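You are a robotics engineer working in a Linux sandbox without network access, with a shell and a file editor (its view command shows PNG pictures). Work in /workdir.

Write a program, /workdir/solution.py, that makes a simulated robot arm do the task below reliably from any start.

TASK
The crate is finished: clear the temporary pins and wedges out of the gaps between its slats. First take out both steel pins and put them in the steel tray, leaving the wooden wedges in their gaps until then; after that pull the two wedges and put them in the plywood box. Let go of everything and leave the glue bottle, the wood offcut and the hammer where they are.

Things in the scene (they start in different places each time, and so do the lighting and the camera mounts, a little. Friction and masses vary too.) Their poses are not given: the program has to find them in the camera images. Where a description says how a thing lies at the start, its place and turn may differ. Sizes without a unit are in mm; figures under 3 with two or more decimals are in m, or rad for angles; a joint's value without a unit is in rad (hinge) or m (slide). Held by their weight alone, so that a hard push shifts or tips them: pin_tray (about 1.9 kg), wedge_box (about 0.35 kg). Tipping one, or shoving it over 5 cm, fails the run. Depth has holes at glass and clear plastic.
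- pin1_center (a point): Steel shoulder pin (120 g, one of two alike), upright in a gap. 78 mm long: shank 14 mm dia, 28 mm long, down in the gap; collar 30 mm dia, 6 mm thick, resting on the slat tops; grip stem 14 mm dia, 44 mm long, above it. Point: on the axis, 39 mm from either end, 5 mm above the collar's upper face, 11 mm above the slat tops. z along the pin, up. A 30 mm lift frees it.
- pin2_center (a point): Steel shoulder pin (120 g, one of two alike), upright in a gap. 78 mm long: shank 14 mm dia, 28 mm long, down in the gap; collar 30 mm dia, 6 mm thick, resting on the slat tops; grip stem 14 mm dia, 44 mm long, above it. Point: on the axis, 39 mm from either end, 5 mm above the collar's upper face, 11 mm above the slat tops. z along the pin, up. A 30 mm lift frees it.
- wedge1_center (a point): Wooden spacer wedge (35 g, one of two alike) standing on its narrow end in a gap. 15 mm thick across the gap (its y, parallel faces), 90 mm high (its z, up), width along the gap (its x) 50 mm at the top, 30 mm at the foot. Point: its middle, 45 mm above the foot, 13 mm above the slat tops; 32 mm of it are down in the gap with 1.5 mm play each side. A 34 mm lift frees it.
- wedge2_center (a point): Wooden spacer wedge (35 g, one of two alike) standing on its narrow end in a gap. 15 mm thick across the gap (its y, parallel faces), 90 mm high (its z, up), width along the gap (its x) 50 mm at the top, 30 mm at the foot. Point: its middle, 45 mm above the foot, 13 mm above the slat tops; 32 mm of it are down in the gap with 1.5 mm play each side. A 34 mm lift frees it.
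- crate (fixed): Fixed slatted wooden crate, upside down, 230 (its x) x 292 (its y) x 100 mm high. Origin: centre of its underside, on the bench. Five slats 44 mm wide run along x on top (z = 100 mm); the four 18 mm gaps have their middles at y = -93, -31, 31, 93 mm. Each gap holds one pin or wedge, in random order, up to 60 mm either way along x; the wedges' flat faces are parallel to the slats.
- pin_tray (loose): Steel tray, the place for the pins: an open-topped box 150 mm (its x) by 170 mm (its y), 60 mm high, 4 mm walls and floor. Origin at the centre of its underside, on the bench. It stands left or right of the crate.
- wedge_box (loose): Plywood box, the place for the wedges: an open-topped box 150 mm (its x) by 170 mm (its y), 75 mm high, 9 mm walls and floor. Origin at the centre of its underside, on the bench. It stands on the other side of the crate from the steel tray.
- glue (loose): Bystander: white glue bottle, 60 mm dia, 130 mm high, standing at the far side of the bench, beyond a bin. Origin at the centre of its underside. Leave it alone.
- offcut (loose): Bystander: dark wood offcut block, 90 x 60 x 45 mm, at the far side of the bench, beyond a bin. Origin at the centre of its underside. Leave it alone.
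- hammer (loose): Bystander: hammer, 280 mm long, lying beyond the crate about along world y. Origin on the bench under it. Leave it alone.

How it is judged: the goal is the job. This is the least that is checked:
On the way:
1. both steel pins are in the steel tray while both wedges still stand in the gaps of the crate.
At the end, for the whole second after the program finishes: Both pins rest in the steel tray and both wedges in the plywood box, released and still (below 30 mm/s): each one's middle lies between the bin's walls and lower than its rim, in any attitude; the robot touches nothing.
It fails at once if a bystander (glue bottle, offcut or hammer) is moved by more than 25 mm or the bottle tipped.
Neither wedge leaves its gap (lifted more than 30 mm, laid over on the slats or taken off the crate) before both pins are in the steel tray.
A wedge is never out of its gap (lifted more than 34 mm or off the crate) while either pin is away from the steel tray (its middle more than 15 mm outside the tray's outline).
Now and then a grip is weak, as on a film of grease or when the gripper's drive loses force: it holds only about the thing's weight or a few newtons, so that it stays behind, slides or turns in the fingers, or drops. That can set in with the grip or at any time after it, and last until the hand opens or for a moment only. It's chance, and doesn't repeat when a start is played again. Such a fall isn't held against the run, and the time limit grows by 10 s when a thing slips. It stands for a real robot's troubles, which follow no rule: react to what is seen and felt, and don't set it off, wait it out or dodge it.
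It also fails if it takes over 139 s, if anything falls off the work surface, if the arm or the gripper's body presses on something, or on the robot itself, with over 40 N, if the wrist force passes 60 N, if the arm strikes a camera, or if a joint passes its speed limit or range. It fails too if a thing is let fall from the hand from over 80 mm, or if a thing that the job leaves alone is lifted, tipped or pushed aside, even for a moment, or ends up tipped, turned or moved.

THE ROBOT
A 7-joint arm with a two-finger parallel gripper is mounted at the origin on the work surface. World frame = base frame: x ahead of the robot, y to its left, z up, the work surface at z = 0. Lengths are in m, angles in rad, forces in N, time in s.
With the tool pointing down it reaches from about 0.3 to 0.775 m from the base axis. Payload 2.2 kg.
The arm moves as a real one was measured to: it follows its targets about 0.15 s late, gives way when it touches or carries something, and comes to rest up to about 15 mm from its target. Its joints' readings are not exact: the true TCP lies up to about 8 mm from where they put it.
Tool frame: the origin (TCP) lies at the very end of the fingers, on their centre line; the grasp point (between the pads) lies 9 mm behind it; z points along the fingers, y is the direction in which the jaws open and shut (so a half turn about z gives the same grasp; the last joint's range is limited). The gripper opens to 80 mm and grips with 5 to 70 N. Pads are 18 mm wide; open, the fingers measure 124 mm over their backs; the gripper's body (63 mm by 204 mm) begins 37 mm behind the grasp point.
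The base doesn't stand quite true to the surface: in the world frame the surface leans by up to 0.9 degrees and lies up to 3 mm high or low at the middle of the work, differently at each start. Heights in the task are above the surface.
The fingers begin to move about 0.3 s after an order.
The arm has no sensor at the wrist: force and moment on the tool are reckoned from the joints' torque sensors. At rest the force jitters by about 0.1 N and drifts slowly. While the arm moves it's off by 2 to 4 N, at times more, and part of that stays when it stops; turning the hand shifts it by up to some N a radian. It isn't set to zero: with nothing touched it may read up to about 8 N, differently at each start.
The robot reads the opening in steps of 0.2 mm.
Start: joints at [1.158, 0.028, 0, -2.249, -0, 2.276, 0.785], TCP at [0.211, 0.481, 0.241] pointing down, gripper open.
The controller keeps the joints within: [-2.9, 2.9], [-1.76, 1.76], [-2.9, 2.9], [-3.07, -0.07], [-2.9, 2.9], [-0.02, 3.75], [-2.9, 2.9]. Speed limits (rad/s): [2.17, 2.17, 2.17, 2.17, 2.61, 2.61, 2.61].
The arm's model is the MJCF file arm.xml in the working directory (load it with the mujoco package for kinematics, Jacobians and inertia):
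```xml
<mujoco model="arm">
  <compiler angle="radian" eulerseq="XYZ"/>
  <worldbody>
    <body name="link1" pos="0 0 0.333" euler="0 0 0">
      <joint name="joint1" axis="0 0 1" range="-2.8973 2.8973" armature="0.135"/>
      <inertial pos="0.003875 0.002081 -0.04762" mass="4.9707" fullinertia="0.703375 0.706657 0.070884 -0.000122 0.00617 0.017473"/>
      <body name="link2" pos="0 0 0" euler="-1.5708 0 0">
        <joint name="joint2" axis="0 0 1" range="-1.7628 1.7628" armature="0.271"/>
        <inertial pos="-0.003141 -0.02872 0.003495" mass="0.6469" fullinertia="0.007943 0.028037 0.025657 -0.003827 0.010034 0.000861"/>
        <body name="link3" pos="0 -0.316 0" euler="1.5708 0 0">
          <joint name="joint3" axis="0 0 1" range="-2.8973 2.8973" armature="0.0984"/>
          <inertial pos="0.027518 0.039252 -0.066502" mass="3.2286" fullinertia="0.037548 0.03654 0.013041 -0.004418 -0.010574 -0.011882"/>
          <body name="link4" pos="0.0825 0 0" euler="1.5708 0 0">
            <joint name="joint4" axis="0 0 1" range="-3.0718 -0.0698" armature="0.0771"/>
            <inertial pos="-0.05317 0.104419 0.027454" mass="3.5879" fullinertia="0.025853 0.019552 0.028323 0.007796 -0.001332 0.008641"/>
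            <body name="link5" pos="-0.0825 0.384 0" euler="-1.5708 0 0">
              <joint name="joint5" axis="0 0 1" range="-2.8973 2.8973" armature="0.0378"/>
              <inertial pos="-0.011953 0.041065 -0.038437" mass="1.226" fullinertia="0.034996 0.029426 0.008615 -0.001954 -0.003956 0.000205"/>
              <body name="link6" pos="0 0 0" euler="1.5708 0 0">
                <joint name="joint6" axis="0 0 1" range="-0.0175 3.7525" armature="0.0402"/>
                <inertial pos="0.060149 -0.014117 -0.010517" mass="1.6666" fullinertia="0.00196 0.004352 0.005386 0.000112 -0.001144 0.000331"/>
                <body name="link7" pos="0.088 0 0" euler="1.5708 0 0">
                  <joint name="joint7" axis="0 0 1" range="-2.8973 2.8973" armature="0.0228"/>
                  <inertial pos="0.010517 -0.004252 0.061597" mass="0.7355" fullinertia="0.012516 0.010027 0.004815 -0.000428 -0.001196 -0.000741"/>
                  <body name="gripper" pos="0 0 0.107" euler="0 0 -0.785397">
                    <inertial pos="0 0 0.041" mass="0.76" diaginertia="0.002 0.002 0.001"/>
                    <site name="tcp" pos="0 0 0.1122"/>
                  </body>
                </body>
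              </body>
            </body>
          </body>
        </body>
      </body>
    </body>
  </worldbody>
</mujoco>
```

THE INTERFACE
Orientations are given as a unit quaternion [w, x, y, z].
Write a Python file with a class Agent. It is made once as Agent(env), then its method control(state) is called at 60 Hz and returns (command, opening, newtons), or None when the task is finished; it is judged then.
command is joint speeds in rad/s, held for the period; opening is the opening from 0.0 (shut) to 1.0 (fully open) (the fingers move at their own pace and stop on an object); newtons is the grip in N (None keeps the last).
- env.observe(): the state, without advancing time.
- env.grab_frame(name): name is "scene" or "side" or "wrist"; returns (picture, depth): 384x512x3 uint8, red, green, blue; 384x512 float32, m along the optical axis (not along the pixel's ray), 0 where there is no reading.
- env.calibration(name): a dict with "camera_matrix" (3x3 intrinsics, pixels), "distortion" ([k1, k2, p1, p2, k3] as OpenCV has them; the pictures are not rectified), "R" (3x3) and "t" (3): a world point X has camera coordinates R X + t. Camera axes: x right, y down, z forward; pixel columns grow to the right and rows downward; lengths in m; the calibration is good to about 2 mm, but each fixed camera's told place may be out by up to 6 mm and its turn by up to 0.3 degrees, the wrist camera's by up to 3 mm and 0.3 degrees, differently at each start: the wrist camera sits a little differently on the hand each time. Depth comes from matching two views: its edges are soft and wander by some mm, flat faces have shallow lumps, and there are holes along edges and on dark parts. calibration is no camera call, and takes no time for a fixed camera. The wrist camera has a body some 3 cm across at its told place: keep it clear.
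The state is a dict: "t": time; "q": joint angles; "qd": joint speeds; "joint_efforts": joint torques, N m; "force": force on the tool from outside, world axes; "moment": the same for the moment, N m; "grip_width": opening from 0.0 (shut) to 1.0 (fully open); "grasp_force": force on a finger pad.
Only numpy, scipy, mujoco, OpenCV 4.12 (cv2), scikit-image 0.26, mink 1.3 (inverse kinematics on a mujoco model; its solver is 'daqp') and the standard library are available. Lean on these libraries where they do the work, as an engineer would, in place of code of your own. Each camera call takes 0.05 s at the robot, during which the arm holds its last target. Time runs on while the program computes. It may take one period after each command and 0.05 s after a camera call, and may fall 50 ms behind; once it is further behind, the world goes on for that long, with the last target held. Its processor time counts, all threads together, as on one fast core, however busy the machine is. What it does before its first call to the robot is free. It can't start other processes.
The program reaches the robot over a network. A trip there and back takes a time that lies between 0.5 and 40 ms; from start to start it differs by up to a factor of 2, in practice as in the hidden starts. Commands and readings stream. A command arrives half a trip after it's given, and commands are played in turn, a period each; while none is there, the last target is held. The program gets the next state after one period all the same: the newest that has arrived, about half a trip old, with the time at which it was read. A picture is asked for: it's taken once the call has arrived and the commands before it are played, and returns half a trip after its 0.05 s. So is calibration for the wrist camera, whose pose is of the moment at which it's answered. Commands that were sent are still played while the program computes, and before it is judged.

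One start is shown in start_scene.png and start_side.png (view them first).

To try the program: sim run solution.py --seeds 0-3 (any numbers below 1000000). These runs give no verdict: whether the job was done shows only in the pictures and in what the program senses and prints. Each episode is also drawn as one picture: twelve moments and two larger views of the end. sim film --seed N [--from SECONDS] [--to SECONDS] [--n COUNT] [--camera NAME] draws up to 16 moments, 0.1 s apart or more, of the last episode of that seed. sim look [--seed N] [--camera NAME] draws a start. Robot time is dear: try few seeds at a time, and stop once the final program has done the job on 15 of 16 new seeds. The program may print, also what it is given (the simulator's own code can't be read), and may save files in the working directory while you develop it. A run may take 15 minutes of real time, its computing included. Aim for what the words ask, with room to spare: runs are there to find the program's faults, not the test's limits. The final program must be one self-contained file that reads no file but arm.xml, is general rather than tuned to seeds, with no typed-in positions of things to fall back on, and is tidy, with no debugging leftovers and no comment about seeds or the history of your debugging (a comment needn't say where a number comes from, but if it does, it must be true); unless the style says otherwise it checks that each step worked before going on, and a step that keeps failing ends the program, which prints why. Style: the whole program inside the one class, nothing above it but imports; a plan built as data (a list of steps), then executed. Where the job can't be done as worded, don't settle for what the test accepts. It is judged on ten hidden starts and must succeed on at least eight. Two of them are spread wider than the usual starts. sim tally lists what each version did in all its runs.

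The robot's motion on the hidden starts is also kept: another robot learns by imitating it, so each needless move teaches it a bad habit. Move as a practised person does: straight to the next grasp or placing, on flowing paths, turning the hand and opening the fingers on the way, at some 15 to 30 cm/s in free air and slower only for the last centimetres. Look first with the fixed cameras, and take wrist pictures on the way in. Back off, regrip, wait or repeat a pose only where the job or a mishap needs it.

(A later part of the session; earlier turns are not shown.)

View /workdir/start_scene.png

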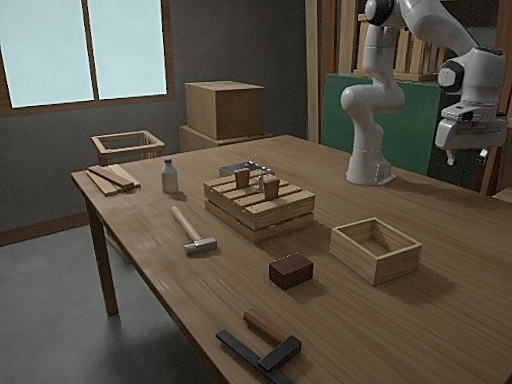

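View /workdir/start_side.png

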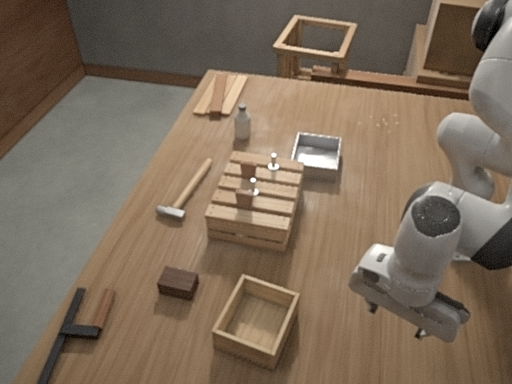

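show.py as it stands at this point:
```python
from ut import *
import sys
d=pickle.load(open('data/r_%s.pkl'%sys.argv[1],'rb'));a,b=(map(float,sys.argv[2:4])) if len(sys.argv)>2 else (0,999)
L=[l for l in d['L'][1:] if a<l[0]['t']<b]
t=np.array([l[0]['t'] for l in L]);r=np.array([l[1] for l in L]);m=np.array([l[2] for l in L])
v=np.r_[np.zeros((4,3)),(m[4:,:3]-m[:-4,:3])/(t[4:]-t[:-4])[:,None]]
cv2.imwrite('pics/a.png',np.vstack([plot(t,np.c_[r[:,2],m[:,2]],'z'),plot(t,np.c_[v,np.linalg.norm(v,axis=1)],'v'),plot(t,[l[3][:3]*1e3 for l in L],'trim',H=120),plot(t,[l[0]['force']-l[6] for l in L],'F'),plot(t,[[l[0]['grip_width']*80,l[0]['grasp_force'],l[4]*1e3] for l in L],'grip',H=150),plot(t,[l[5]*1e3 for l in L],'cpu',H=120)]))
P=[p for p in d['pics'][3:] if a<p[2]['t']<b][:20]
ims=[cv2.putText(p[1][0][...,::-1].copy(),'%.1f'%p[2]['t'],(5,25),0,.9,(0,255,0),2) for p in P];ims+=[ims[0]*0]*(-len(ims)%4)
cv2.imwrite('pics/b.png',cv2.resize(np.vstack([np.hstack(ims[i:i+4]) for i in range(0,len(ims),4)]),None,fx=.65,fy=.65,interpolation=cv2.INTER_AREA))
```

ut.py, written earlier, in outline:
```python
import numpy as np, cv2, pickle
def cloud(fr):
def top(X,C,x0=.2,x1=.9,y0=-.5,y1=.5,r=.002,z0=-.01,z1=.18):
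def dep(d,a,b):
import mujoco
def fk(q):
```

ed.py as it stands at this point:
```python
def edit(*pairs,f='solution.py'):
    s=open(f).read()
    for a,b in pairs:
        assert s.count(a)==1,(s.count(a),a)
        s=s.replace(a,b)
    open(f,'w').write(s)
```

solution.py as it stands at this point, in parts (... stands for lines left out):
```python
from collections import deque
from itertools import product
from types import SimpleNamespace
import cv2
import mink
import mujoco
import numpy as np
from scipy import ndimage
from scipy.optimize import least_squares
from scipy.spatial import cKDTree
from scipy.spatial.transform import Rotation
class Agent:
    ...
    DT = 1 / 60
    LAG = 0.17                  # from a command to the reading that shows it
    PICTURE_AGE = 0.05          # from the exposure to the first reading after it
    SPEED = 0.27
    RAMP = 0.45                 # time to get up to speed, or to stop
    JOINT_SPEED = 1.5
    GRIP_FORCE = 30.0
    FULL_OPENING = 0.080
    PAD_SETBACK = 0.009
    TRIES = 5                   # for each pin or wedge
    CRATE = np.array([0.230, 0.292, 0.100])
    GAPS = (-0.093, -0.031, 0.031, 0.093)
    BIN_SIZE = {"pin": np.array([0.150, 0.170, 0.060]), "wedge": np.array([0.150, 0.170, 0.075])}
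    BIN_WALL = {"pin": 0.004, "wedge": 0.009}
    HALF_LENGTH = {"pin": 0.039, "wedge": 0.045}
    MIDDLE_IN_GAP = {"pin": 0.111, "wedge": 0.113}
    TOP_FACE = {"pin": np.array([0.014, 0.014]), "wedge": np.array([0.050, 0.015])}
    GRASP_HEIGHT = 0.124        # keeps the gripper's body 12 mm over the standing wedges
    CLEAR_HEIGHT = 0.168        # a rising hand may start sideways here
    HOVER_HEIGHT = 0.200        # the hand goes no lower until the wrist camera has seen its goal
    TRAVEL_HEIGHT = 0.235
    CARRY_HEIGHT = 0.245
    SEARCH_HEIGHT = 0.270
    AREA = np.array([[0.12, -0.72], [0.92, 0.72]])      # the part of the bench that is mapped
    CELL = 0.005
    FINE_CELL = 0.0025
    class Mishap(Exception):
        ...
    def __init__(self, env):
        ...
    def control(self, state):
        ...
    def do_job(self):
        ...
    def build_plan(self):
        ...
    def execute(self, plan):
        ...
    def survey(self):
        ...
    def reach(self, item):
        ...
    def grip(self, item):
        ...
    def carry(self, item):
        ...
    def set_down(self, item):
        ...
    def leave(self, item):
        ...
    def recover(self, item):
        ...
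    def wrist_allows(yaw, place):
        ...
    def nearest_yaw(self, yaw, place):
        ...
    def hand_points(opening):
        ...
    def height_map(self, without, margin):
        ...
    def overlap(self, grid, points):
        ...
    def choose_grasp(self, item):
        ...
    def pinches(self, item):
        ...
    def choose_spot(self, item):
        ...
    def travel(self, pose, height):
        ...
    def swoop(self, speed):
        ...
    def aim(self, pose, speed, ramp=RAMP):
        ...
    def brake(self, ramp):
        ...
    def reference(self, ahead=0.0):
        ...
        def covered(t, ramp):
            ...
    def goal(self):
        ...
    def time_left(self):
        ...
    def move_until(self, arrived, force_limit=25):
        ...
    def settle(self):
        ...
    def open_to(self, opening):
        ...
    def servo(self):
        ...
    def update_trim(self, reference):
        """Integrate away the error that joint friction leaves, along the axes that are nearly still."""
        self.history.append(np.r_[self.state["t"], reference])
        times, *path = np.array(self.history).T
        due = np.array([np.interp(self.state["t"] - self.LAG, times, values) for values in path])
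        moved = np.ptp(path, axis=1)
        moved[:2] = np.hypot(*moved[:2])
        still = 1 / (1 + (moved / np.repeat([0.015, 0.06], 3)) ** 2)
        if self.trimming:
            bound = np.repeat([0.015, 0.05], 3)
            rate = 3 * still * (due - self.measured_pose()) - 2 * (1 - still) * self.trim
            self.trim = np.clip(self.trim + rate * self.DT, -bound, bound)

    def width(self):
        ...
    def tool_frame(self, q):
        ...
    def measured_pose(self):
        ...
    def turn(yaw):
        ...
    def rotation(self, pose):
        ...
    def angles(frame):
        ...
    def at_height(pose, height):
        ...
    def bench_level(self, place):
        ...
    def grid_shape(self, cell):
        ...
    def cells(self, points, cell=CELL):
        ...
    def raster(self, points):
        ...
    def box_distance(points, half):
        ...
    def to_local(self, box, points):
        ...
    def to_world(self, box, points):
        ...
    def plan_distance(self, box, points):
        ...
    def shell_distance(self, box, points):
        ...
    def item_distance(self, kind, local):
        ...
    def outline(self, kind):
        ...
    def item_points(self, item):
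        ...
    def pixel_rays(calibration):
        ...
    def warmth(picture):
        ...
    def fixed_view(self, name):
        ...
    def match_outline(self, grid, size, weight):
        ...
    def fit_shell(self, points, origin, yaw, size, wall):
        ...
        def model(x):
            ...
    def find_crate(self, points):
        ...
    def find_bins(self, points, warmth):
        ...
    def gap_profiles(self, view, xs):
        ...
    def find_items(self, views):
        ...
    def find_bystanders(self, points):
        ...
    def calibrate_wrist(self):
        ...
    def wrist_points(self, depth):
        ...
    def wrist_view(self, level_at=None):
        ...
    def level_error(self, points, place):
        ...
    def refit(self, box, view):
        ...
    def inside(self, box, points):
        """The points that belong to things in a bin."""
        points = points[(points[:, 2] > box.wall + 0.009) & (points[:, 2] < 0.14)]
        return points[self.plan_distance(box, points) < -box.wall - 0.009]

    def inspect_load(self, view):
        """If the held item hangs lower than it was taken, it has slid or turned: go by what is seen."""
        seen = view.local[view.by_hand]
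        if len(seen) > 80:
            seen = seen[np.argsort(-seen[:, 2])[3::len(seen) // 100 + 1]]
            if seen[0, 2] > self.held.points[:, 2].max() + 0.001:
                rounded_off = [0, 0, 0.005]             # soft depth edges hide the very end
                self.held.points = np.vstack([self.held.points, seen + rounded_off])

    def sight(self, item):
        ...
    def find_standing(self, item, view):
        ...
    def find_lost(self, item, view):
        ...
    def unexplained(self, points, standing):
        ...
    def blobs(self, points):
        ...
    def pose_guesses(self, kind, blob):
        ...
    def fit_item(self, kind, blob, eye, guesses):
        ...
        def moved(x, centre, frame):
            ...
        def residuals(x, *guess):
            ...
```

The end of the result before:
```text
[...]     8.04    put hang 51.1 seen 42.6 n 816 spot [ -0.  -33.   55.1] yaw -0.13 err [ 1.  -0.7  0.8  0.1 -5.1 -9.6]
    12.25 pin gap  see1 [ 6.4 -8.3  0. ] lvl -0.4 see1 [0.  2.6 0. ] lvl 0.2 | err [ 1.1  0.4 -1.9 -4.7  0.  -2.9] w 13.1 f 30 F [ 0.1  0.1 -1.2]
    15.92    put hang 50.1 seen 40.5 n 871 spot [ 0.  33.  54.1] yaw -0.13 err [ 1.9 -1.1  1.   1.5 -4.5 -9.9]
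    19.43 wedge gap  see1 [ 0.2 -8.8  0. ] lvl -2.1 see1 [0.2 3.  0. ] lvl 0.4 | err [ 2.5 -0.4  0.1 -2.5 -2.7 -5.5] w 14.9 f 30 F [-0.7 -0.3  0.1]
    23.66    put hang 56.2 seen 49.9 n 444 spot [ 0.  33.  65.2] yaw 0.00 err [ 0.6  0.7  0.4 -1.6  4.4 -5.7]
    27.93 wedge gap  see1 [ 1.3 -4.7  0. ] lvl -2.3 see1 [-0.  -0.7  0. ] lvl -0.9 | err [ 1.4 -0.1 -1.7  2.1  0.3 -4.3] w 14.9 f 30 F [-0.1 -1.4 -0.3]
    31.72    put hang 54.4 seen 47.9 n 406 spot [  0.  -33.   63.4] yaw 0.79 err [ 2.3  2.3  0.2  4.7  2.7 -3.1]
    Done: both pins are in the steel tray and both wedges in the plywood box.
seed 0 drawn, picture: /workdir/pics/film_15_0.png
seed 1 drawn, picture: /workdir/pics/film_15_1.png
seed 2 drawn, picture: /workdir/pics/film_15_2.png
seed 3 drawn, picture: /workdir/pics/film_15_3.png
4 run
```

```bash
cd /workdir; python show.py 64_-13 0 20; cat > ends.py <<'E'
import cv2,sys,numpy as np,glob
fs=[f for a in sys.argv[1:] for f in sorted(glob.glob('pics/film_%s_*.png'%a))]
ims=[cv2.putText(cv2.resize(cv2.imread(f)[675:],None,fx=.8,fy=.8,interpolation=cv2.INTER_AREA),f[10:-4],(150,20),0,.7,(0,255,0),2) for f in fs];ims+=[ims[0]*0]*(len(ims)%2)
cv2.imwrite('pics/c.png',np.vstack([np.hstack(ims[i:i+2]) for i in range(0,len(ims),2)]))
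E
python ends.py 15; python - <<'E'
from ut import *
import glob
o=[]
for f in sorted(glob.glob('data/r_*')):
    d=pickle.load(open(f,'rb'));b=d['by'];o.append(top(b,np.zeros_like(b).astype(np.uint8),x0=.1,x1=.95,y0=-.75,y1=.75,r=.004)[:,376:])
d=pickle.load(open('data/r_44_2.pkl','rb'))
v=[top(v[1],np.zeros_like(v[1]).astype(np.uint8),x0=.22,x1=.47,y0=.22,y1=.595,r=.001)[:213,376:] for v in (d['views'][-5],d['views'][-2],d['views'][-1])]
o+=[cv2.resize(x,o[0].shape[1::-1]) for x in v]
cv2.imwrite('pics/d.png',np.vstack([np.hstack(o[:4]),np.hstack(o[4:])]))
E
```

View /workdir/pics/c.png

View /workdir/pics/a.png

View /workdir/pics/d.png

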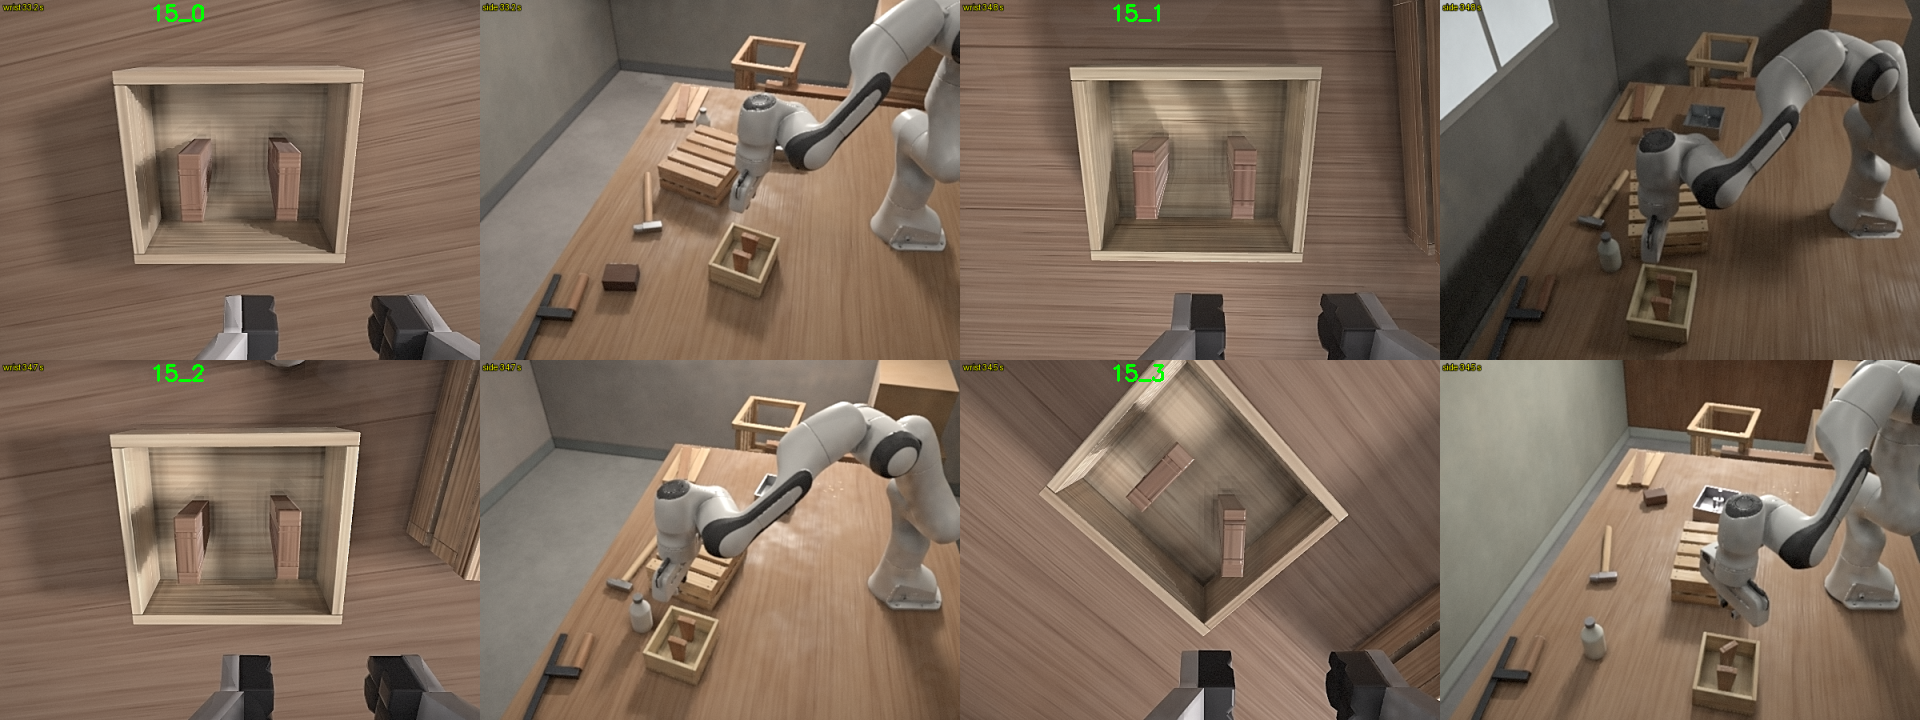

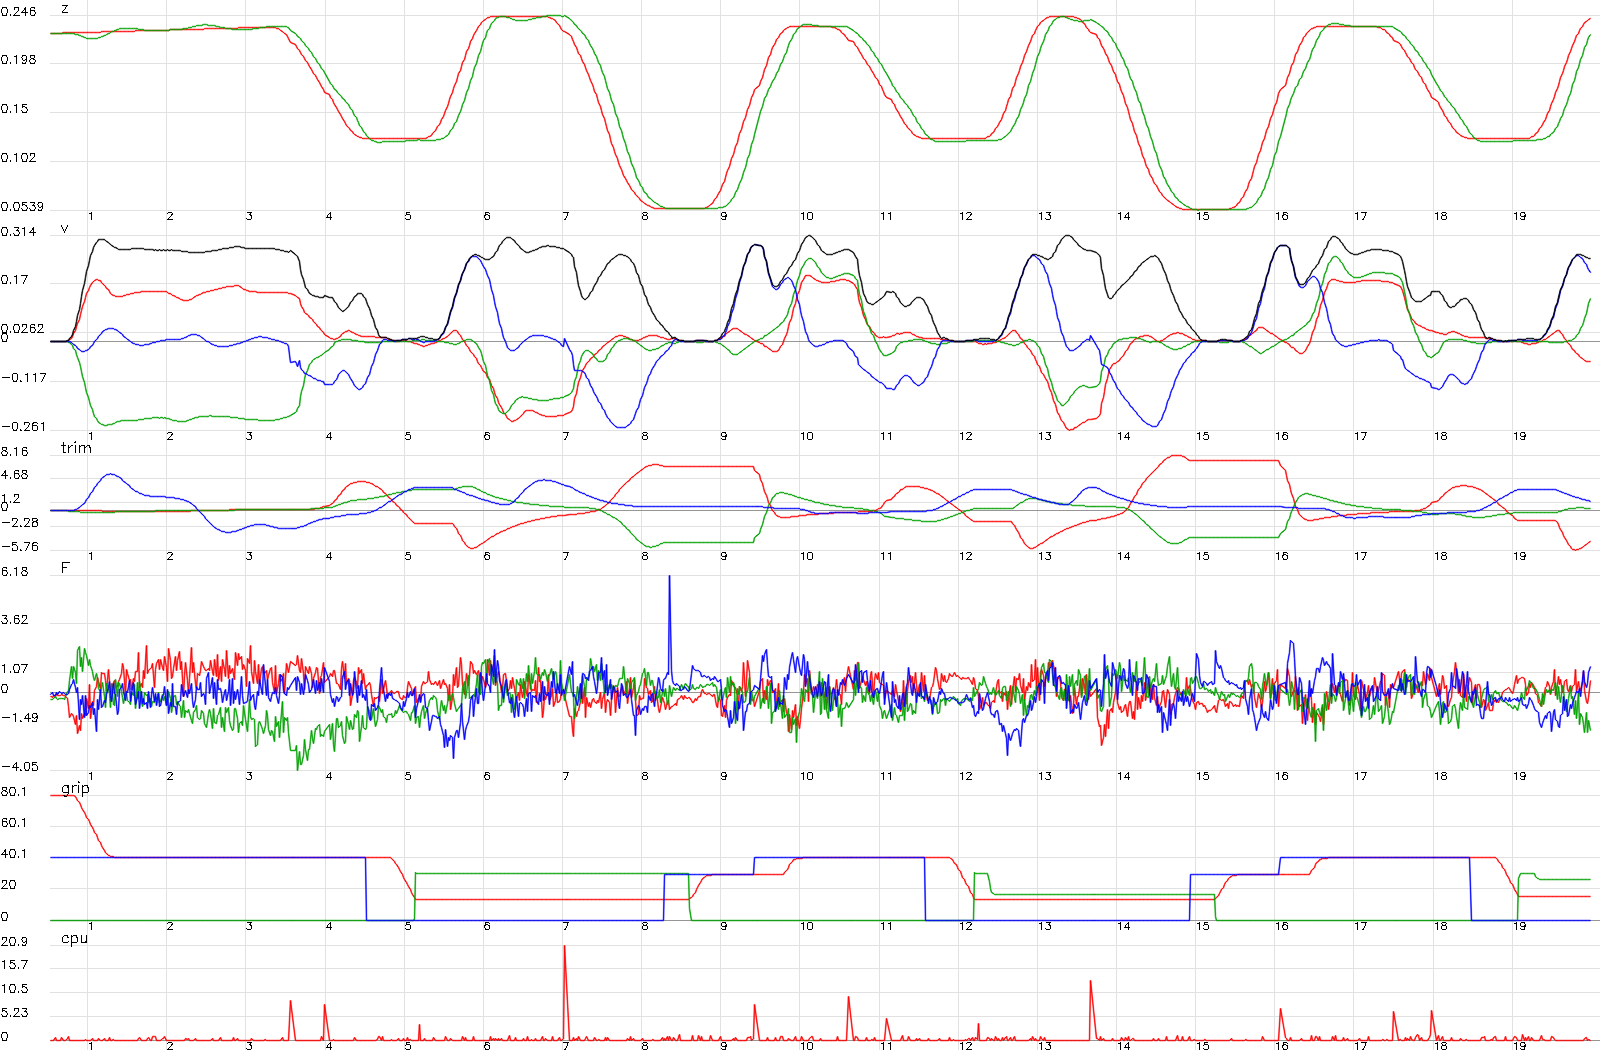

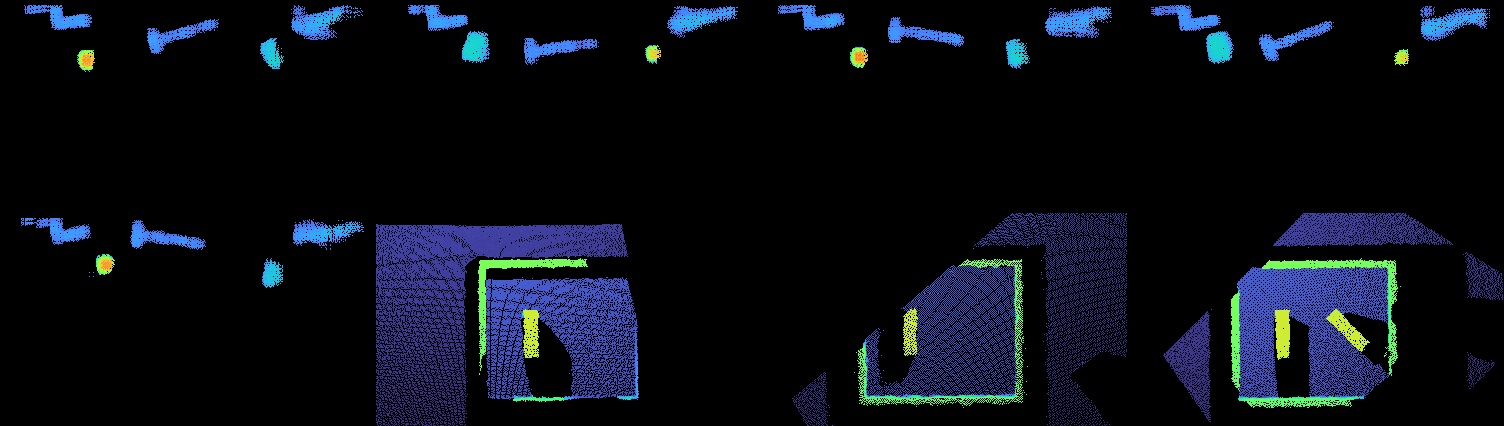

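```bash
cd /workdir; python - <<'E'
from ed import edit
edit(("        moved[:2] = np.hypot(*moved[:2])\n","        moved[:2] = np.linalg.norm(moved[:3] * [1, 1, 0.6])\n"),
("self.held.points[:, 2].max() + 0.001","self.held.points[:, 2].max() - 0.003"),("[0, 0, 0.005]             #","[0, 0, 0.008]             #"),
('''        """The points that belong to things in a bin."""''','''        """The points that belong to things in a bin, with the peaks of the depth noise cut off."""'''),
("""        return points[self.plan_distance(box, points) < -box.wall - 0.009]
""","""        points = points[self.plan_distance(box, points) < -box.wall - 0.009]
        if len(points):
            points[:, 2] = np.minimum(points[:, 2], max(np.median(points[:, 2]), points[:, 2].max() - 0.005))
        return points
"""))
E
cat > drop_tail.py <<'E'

Dbg=Agent
class Agent(Dbg):
    until=-1
    def control(s,st):
        r=super().control(st)
        if r is None: return r
        if not hasattr(s,'rng'): s.rng=np.random.default_rng(int(s.crate.origin[0]*1e6))
        h=s.held
        if h and not hasattr(h.item,'dropped'):
            if not hasattr(h,'at'): h.at=st['t']+s.rng.uniform(0.35,1.35)
            if st['t']>h.at: h.item.dropped=1; s.until=st['t']+.15; s.p('INJECT')
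        if st['t']<s.until: r=(r[0],0.3,r[2])
        return r
E
rm data/r_*; cat solution.py dbg_tail.py drop_tail.py > drop.py; sim run drop.py --seeds 5-6
```

```text
seed 5: ran (56.21 s, 0.93 s of it while the program computed)
  peaks (forces smoothed over 0.04 s; joint_speed as a share of its limit): {'wrist_N': 13.7, 'joint_speed': 0.57}
  printed:
    0.00 key 65_0 [(array([648.5,  -1.9]), -0.13), (array([395.5, 454. ]), -0.19), (array([ 358.2, -272.7]), -0.07)] eye [ 75.5 -24.4 -92.3] call 0.05
    4.88 pin gap  see1 [-13.5  -4.8   0. ] lvl -0.7 see1 [-0.1 -0.2  0. ] lvl -0.1 | err [ 0.2  0.4 -1.7 -2.6  3.4 -8. ] w 13.1 f 30 F [ 0.2 -0.5 -1.4]
    5.62 INJECT
    carry (pin) at 6.3 s: it slipped out of the fingers
    7.20      fit 238 [463.7  88.9  16.5] on 1.00 span 77 [460.6  89.5  10.5] [-0.5  9.8 -1.7]
    7.20 find_lost True fallen [460.6  89.5  10.5] [-0.5  9.8 -1.7] [-2.4 -1.8 -9.6]
    7.20      grasp [ 461.8  109.1    6.1 -716.8 -229.9 -263.9] 0.05
    8.22      fit 306 [427.5  99.7  18.4] on 1.00 span 79 [423.8  96.7  12.8] [ 4.   9.  -1.6]
    8.22      grasp [ 429.   108.4    3.  1152.6    0.     0. ] 0.04
    11.01      fit 1480 [424.6 106.   19.4] on 1.00 span 79 [423.3 100.5  13.4] [ 4.   9.  -1.6]
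    11.67 pin fallen  see1 [-36.8   7.2   2.3] lvl -1.2 see1 [-0.5  3.8  0.6] lvl -1.4 | err [-3.1 -1.4 -0.7  2.3  2.   0.3] w 39.9 f 19 F [-19.   -3.4  34.3]
    16.27    put hang 2.8 seen 0.0 n 0 spot [-0. 33. 20.] yaw 1.38 err [-1.8 -0.8  1.5 -1.5  9.1 -8.9]
    20.83 pin gap  see1 [11.2 -7.   0. ] lvl 1.3 see1 [ 0.6 -0.2  0. ] lvl 0.1 | err [ 2.7  1.  -0.9 -3.8  7.7 -4.5] w 13.1 f 30 F [ 0.1 -0.4 -0.9]
    21.67 INJECT
    carry (pin) at 22.3 s: it slipped out of the fingers
    23.27      fit 351 [591.  285.   19.1] on 0.97 span 80 [589.1 285.8  13.1] [-3.5  9.2 -1.8]
    23.27 find_lost True fallen [589.1 285.8  13.1] [-3.5  9.2 -1.8] [-3.5 -3.1 -8.8]
    23.27      grasp [  581.4   306.      3.  -1206.9    -0.     -0. ] 0.04
    24.51      fit 424 [589.4 286.   19.8] on 0.99 span 83 [588.2 286.7  13.4] [-3.3  9.3 -1.7]
    24.51      grasp [  581.    307.2     3.  -1232.7    -0.     -0. ] 0.04
    25.82      fit 1616 [589.2 285.1  21.3] on 1.00 span 81 [586.5 290.2  13.5] [-3.5  9.2 -1.7]
    26.98 pin fallen  see1 [-0.9  0.9  0.3] lvl -0.3 see1 [-1.7  3.4  0.1] lvl 0.9 | err [  0.9   0.8   0.5   0.4   5.  -13.2] w 13.1 f 30 F [-0.1 -0.7  0.7]
    30.88    put hang 3.4 seen 0.0 n 1 spot [-22.  -33.   21.6] yaw -0.19 err [-1.8 -0.9  0.7 -0.4  5.2 -5. ]
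    35.35 wedge gap  see1 [-0.8  0.6  0. ] lvl 1.0 see1 [ 0.8 -0.   0. ] lvl 0.0 | err [ 0.7 -0.  -1.4  8.3  3.  -6.1] w 14.9 f 30 F [-0.4 -0.5 -0.8]
    36.38 INJECT
    carry (wedge) at 37.0 s: it slipped out of the fingers
    37.98      fit 1018 [ 419.1 -121.5   13.9] on 1.00 span 110 [ 419.  -120.7    7.1] [-9.7 -2.4 -0. ]
    37.98 find_lost True fallen [ 419.  -120.7    7.1] [-9.7 -2.4 -0. ] [-0.1  0.2 10. ]
    37.98      grasp [ 415.3 -121.8    4.1  941.5  -12.4  -17. ] 0.08
    39.17      fit 1399 [ 420.1 -119.9   14.5] on 1.00 span 105 [ 420.3 -120.8    7.4] [-9.8 -2.1 -0.1]
    39.17      grasp [ 416.5 -121.8    4.   914.6  -11.3  -14.7] 0.08
    40.50      fit 5441 [ 421.  -113.2   14.7] on 1.00 span 108 [ 420.7 -115.6    7.5] [-9.7 -2.4 -0.1]
    41.72 wedge fallen  see1 [ 1.2 -0.1  0.4] lvl -0.3 see1 [0.4 5.3 0.1] lvl 0.2 | err [ 1.1 -0.1 -0.1 -1.9 -1.3 -5.7] w 43.3 f 26 F [-0.3  0.  -0.3]
    45.38    put hang 4.7 seen 0.0 n 0 spot [ -0. -22.  35.] yaw 0.67 err [-1.5  0.3  0.7  1.1 -4.2 -6. ]
    49.51 wedge gap  see1 [ 0.5 -8.1  0. ] lvl 2.0 see1 [1.  1.1 0. ] lvl 0.5 | err [ 1.9 -0.6 -0.9  1.  -5.4 -7.5] w 14.9 f 30 F [-0.4 -0.9 -0.6]
    50.36 INJECT
    carry (wedge) at 51.0 s: it slipped out of the fingers
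    51.98      fit 401 [ 453.5 -185.2   36. ] on 0.98 span 121 [ 445.8 -185.6   20. ] [ 9.5 -0.  -3.2]
    51.98 find_lost True fallen [ 445.8 -185.6   20. ] [ 9.5 -0.  -3.2] [ -0.3 -10.   -0.9]
    reach (wedge) at 52.0 s: there is no room for the hand where it lies
    53.02      fit 404 [ 453.1 -185.2   38.5] on 1.00 span 94 [ 442.3 -185.5   21.4] [ 9.5  0.1 -3.2]
    53.02 find_lost True fallen [ 442.3 -185.5   21.4] [ 9.5  0.1 -3.2] [ 0.2 10.   0.9]
    reach (wedge) at 53.0 s: there is no room for the hand where it lies
    53.86      fit 423 [ 453.3 -185.    38.4] on 1.00 span 95 [ 452.7 -185.2   19.2] [-9.9  0.4  1. ]
    53.86 find_lost True fallen [ 452.7 -185.2   19.2] [-9.9  0.4  1. ] [ 0.3  9.9 -1. ]
    reach (wedge) at 53.9 s: there is no room for the hand where it lies
    54.70      fit 405 [ 452.9 -185.1   38.4] on 0.99 span 96 [ 449.6 -178.7   21.6] [-9.9  1.   1.3]
    54.70 find_lost True fallen [ 449.6 -178.7   21.6] [-9.9  1.   1.3] [-1.5 -8.3 -5.4]
    reach (wedge) at 54.7 s: there is no room for the hand where it lies
    Giving up: 5 tries at one wedge failed, the last because there is no room for the hand where it lies.
seed 6: ran (25.3 s, 0.85 s of it while the program computed)
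  peaks (forces smoothed over 0.04 s; joint_speed as a share of its limit): {'wrist_N': 3.68, 'joint_speed': 0.49}
  printed:
    0.00 key 60_6 [(array([601.8,  56.3]), -0.07), (array([513.5, 369.5]), -0.06), (array([ 531.2, -320.8]), 0.16)] eye [ 77.3 -24.1 -92.3] call 0.05
    4.22 pin gap  see1 [ 3.9 -3.9  0. ] lvl 3.6 see1 [-0.1 -1.5  0. ] lvl -0.3 | err [ 1.4  0.4 -1.5 -0.8  2.5 -5.2] w 13.1 f 30 F [ 0.6 -1.  -1.6]
    4.83 INJECT
    carry (pin) at 5.5 s: it slipped out of the fingers
    6.42      fit 1158 [610.8 147.1 146.3] on 0.73 span 68 [609.4 143.1 146.9] [ 1.2  1.  -9.9]
    6.42      fit 274 [410.9 154.5  17.8] on 0.95 span 94 [410.  153.6  12.2] [ 9.8 -1.2 -1.6]
    6.42 find_lost True fallen [410.  153.6  12.2] [ 9.8 -1.2 -1.6] [-1.2  3.  -9.5]
    6.42      grasp [ 383.5  156.8    7.6 -121.5    0.    -0. ] 0.04
    7.42      fit 385 [409.2 156.1  18.7] on 1.00 span 84 [404.9 155.5  13.2] [ 9.8 -0.9 -1.7]
    7.42      grasp [378.4 157.9   8.8 -88.2   0.   -0. ] 0.04
    8.72      fit 1601 [407.2 159.3  19.7] on 1.00 span 80 [402.1 159.3  13.4] [ 9.8 -0.8 -1.7]
    9.84 pin fallen  see1 [-5.  2.  1.] lvl -0.5 see1 [-2.9  3.8  0.2] lvl -0.8 | err [ 0.9  0.2 -0.3 -0.6  2.  -4. ] w 13.1 f 30 F [ 0.  -0.3 -0.2]
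    13.79    put hang 8.7 seen 0.0 n 0 spot [-11.  33.  20.] yaw -0.07 err [-2.5 -0.8  0.9 -1.4 10.2 -9.2]
    18.23 pin gap  see1 [ 3.9 -6.5  0. ] lvl -0.9 see1 [-0.4 -0.2  0. ] lvl -0.5 | err [ 0.6  0.2 -1.4  6.5  3.9 -5.9] w 13.1 f 30 F [ 0.1  0.4 -0.6]
    19.55 INJECT
    carry (pin) at 20.2 s: it slipped out of the fingers
    21.12      fit 334 [581.2 232.9  19.5] on 1.00 span 83 [580.  231.7  12.8] [ 5.7 -8.  -1.6]
    21.12 find_lost True fallen [580.  231.7  12.8] [ 5.7 -8.  -1.6] [5.7 2.6 7.8]
    reach (pin) at 21.1 s: there is no room for the hand where it lies
    22.04      fit 317 [582.2 230.5  18.2] on 0.99 span 78 [579.4 231.7  12.9] [ 6.  -7.9 -1.5]
    22.04 find_lost True fallen [579.4 231.7  12.9] [ 6.  -7.9 -1.5] [5.2 2.3 8.2]
    reach (pin) at 22.0 s: there is no room for the hand where it lies
    22.93      fit 328 [582.5 230.3  17.8] on 0.97 span 81 [579.9 230.4  12.5] [ 6.  -7.8 -1.5]
    22.93 find_lost True fallen [579.9 230.4  12.5] [ 6.  -7.8 -1.5] [4.1 1.4 9. ]
    reach (pin) at 22.9 s: there is no room for the hand where it lies
    23.78      fit 313 [582.6 230.5  17.8] on 1.00 span 80 [579.2 231.8  12.4] [ 6.  -7.8 -1.5]
    23.78 find_lost True fallen [579.2 231.8  12.4] [ 6.  -7.8 -1.5] [4.6 1.8 8.7]
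    reach (pin) at 23.8 s: there is no room for the hand where it lies
    Giving up: 5 tries at one pin failed, the last because there is no room for the hand where it lies.
seed 5 drawn, picture: /workdir/pics/film_17_5.png
seed 6 drawn, picture: /workdir/pics/film_17_6.png
2 run
```

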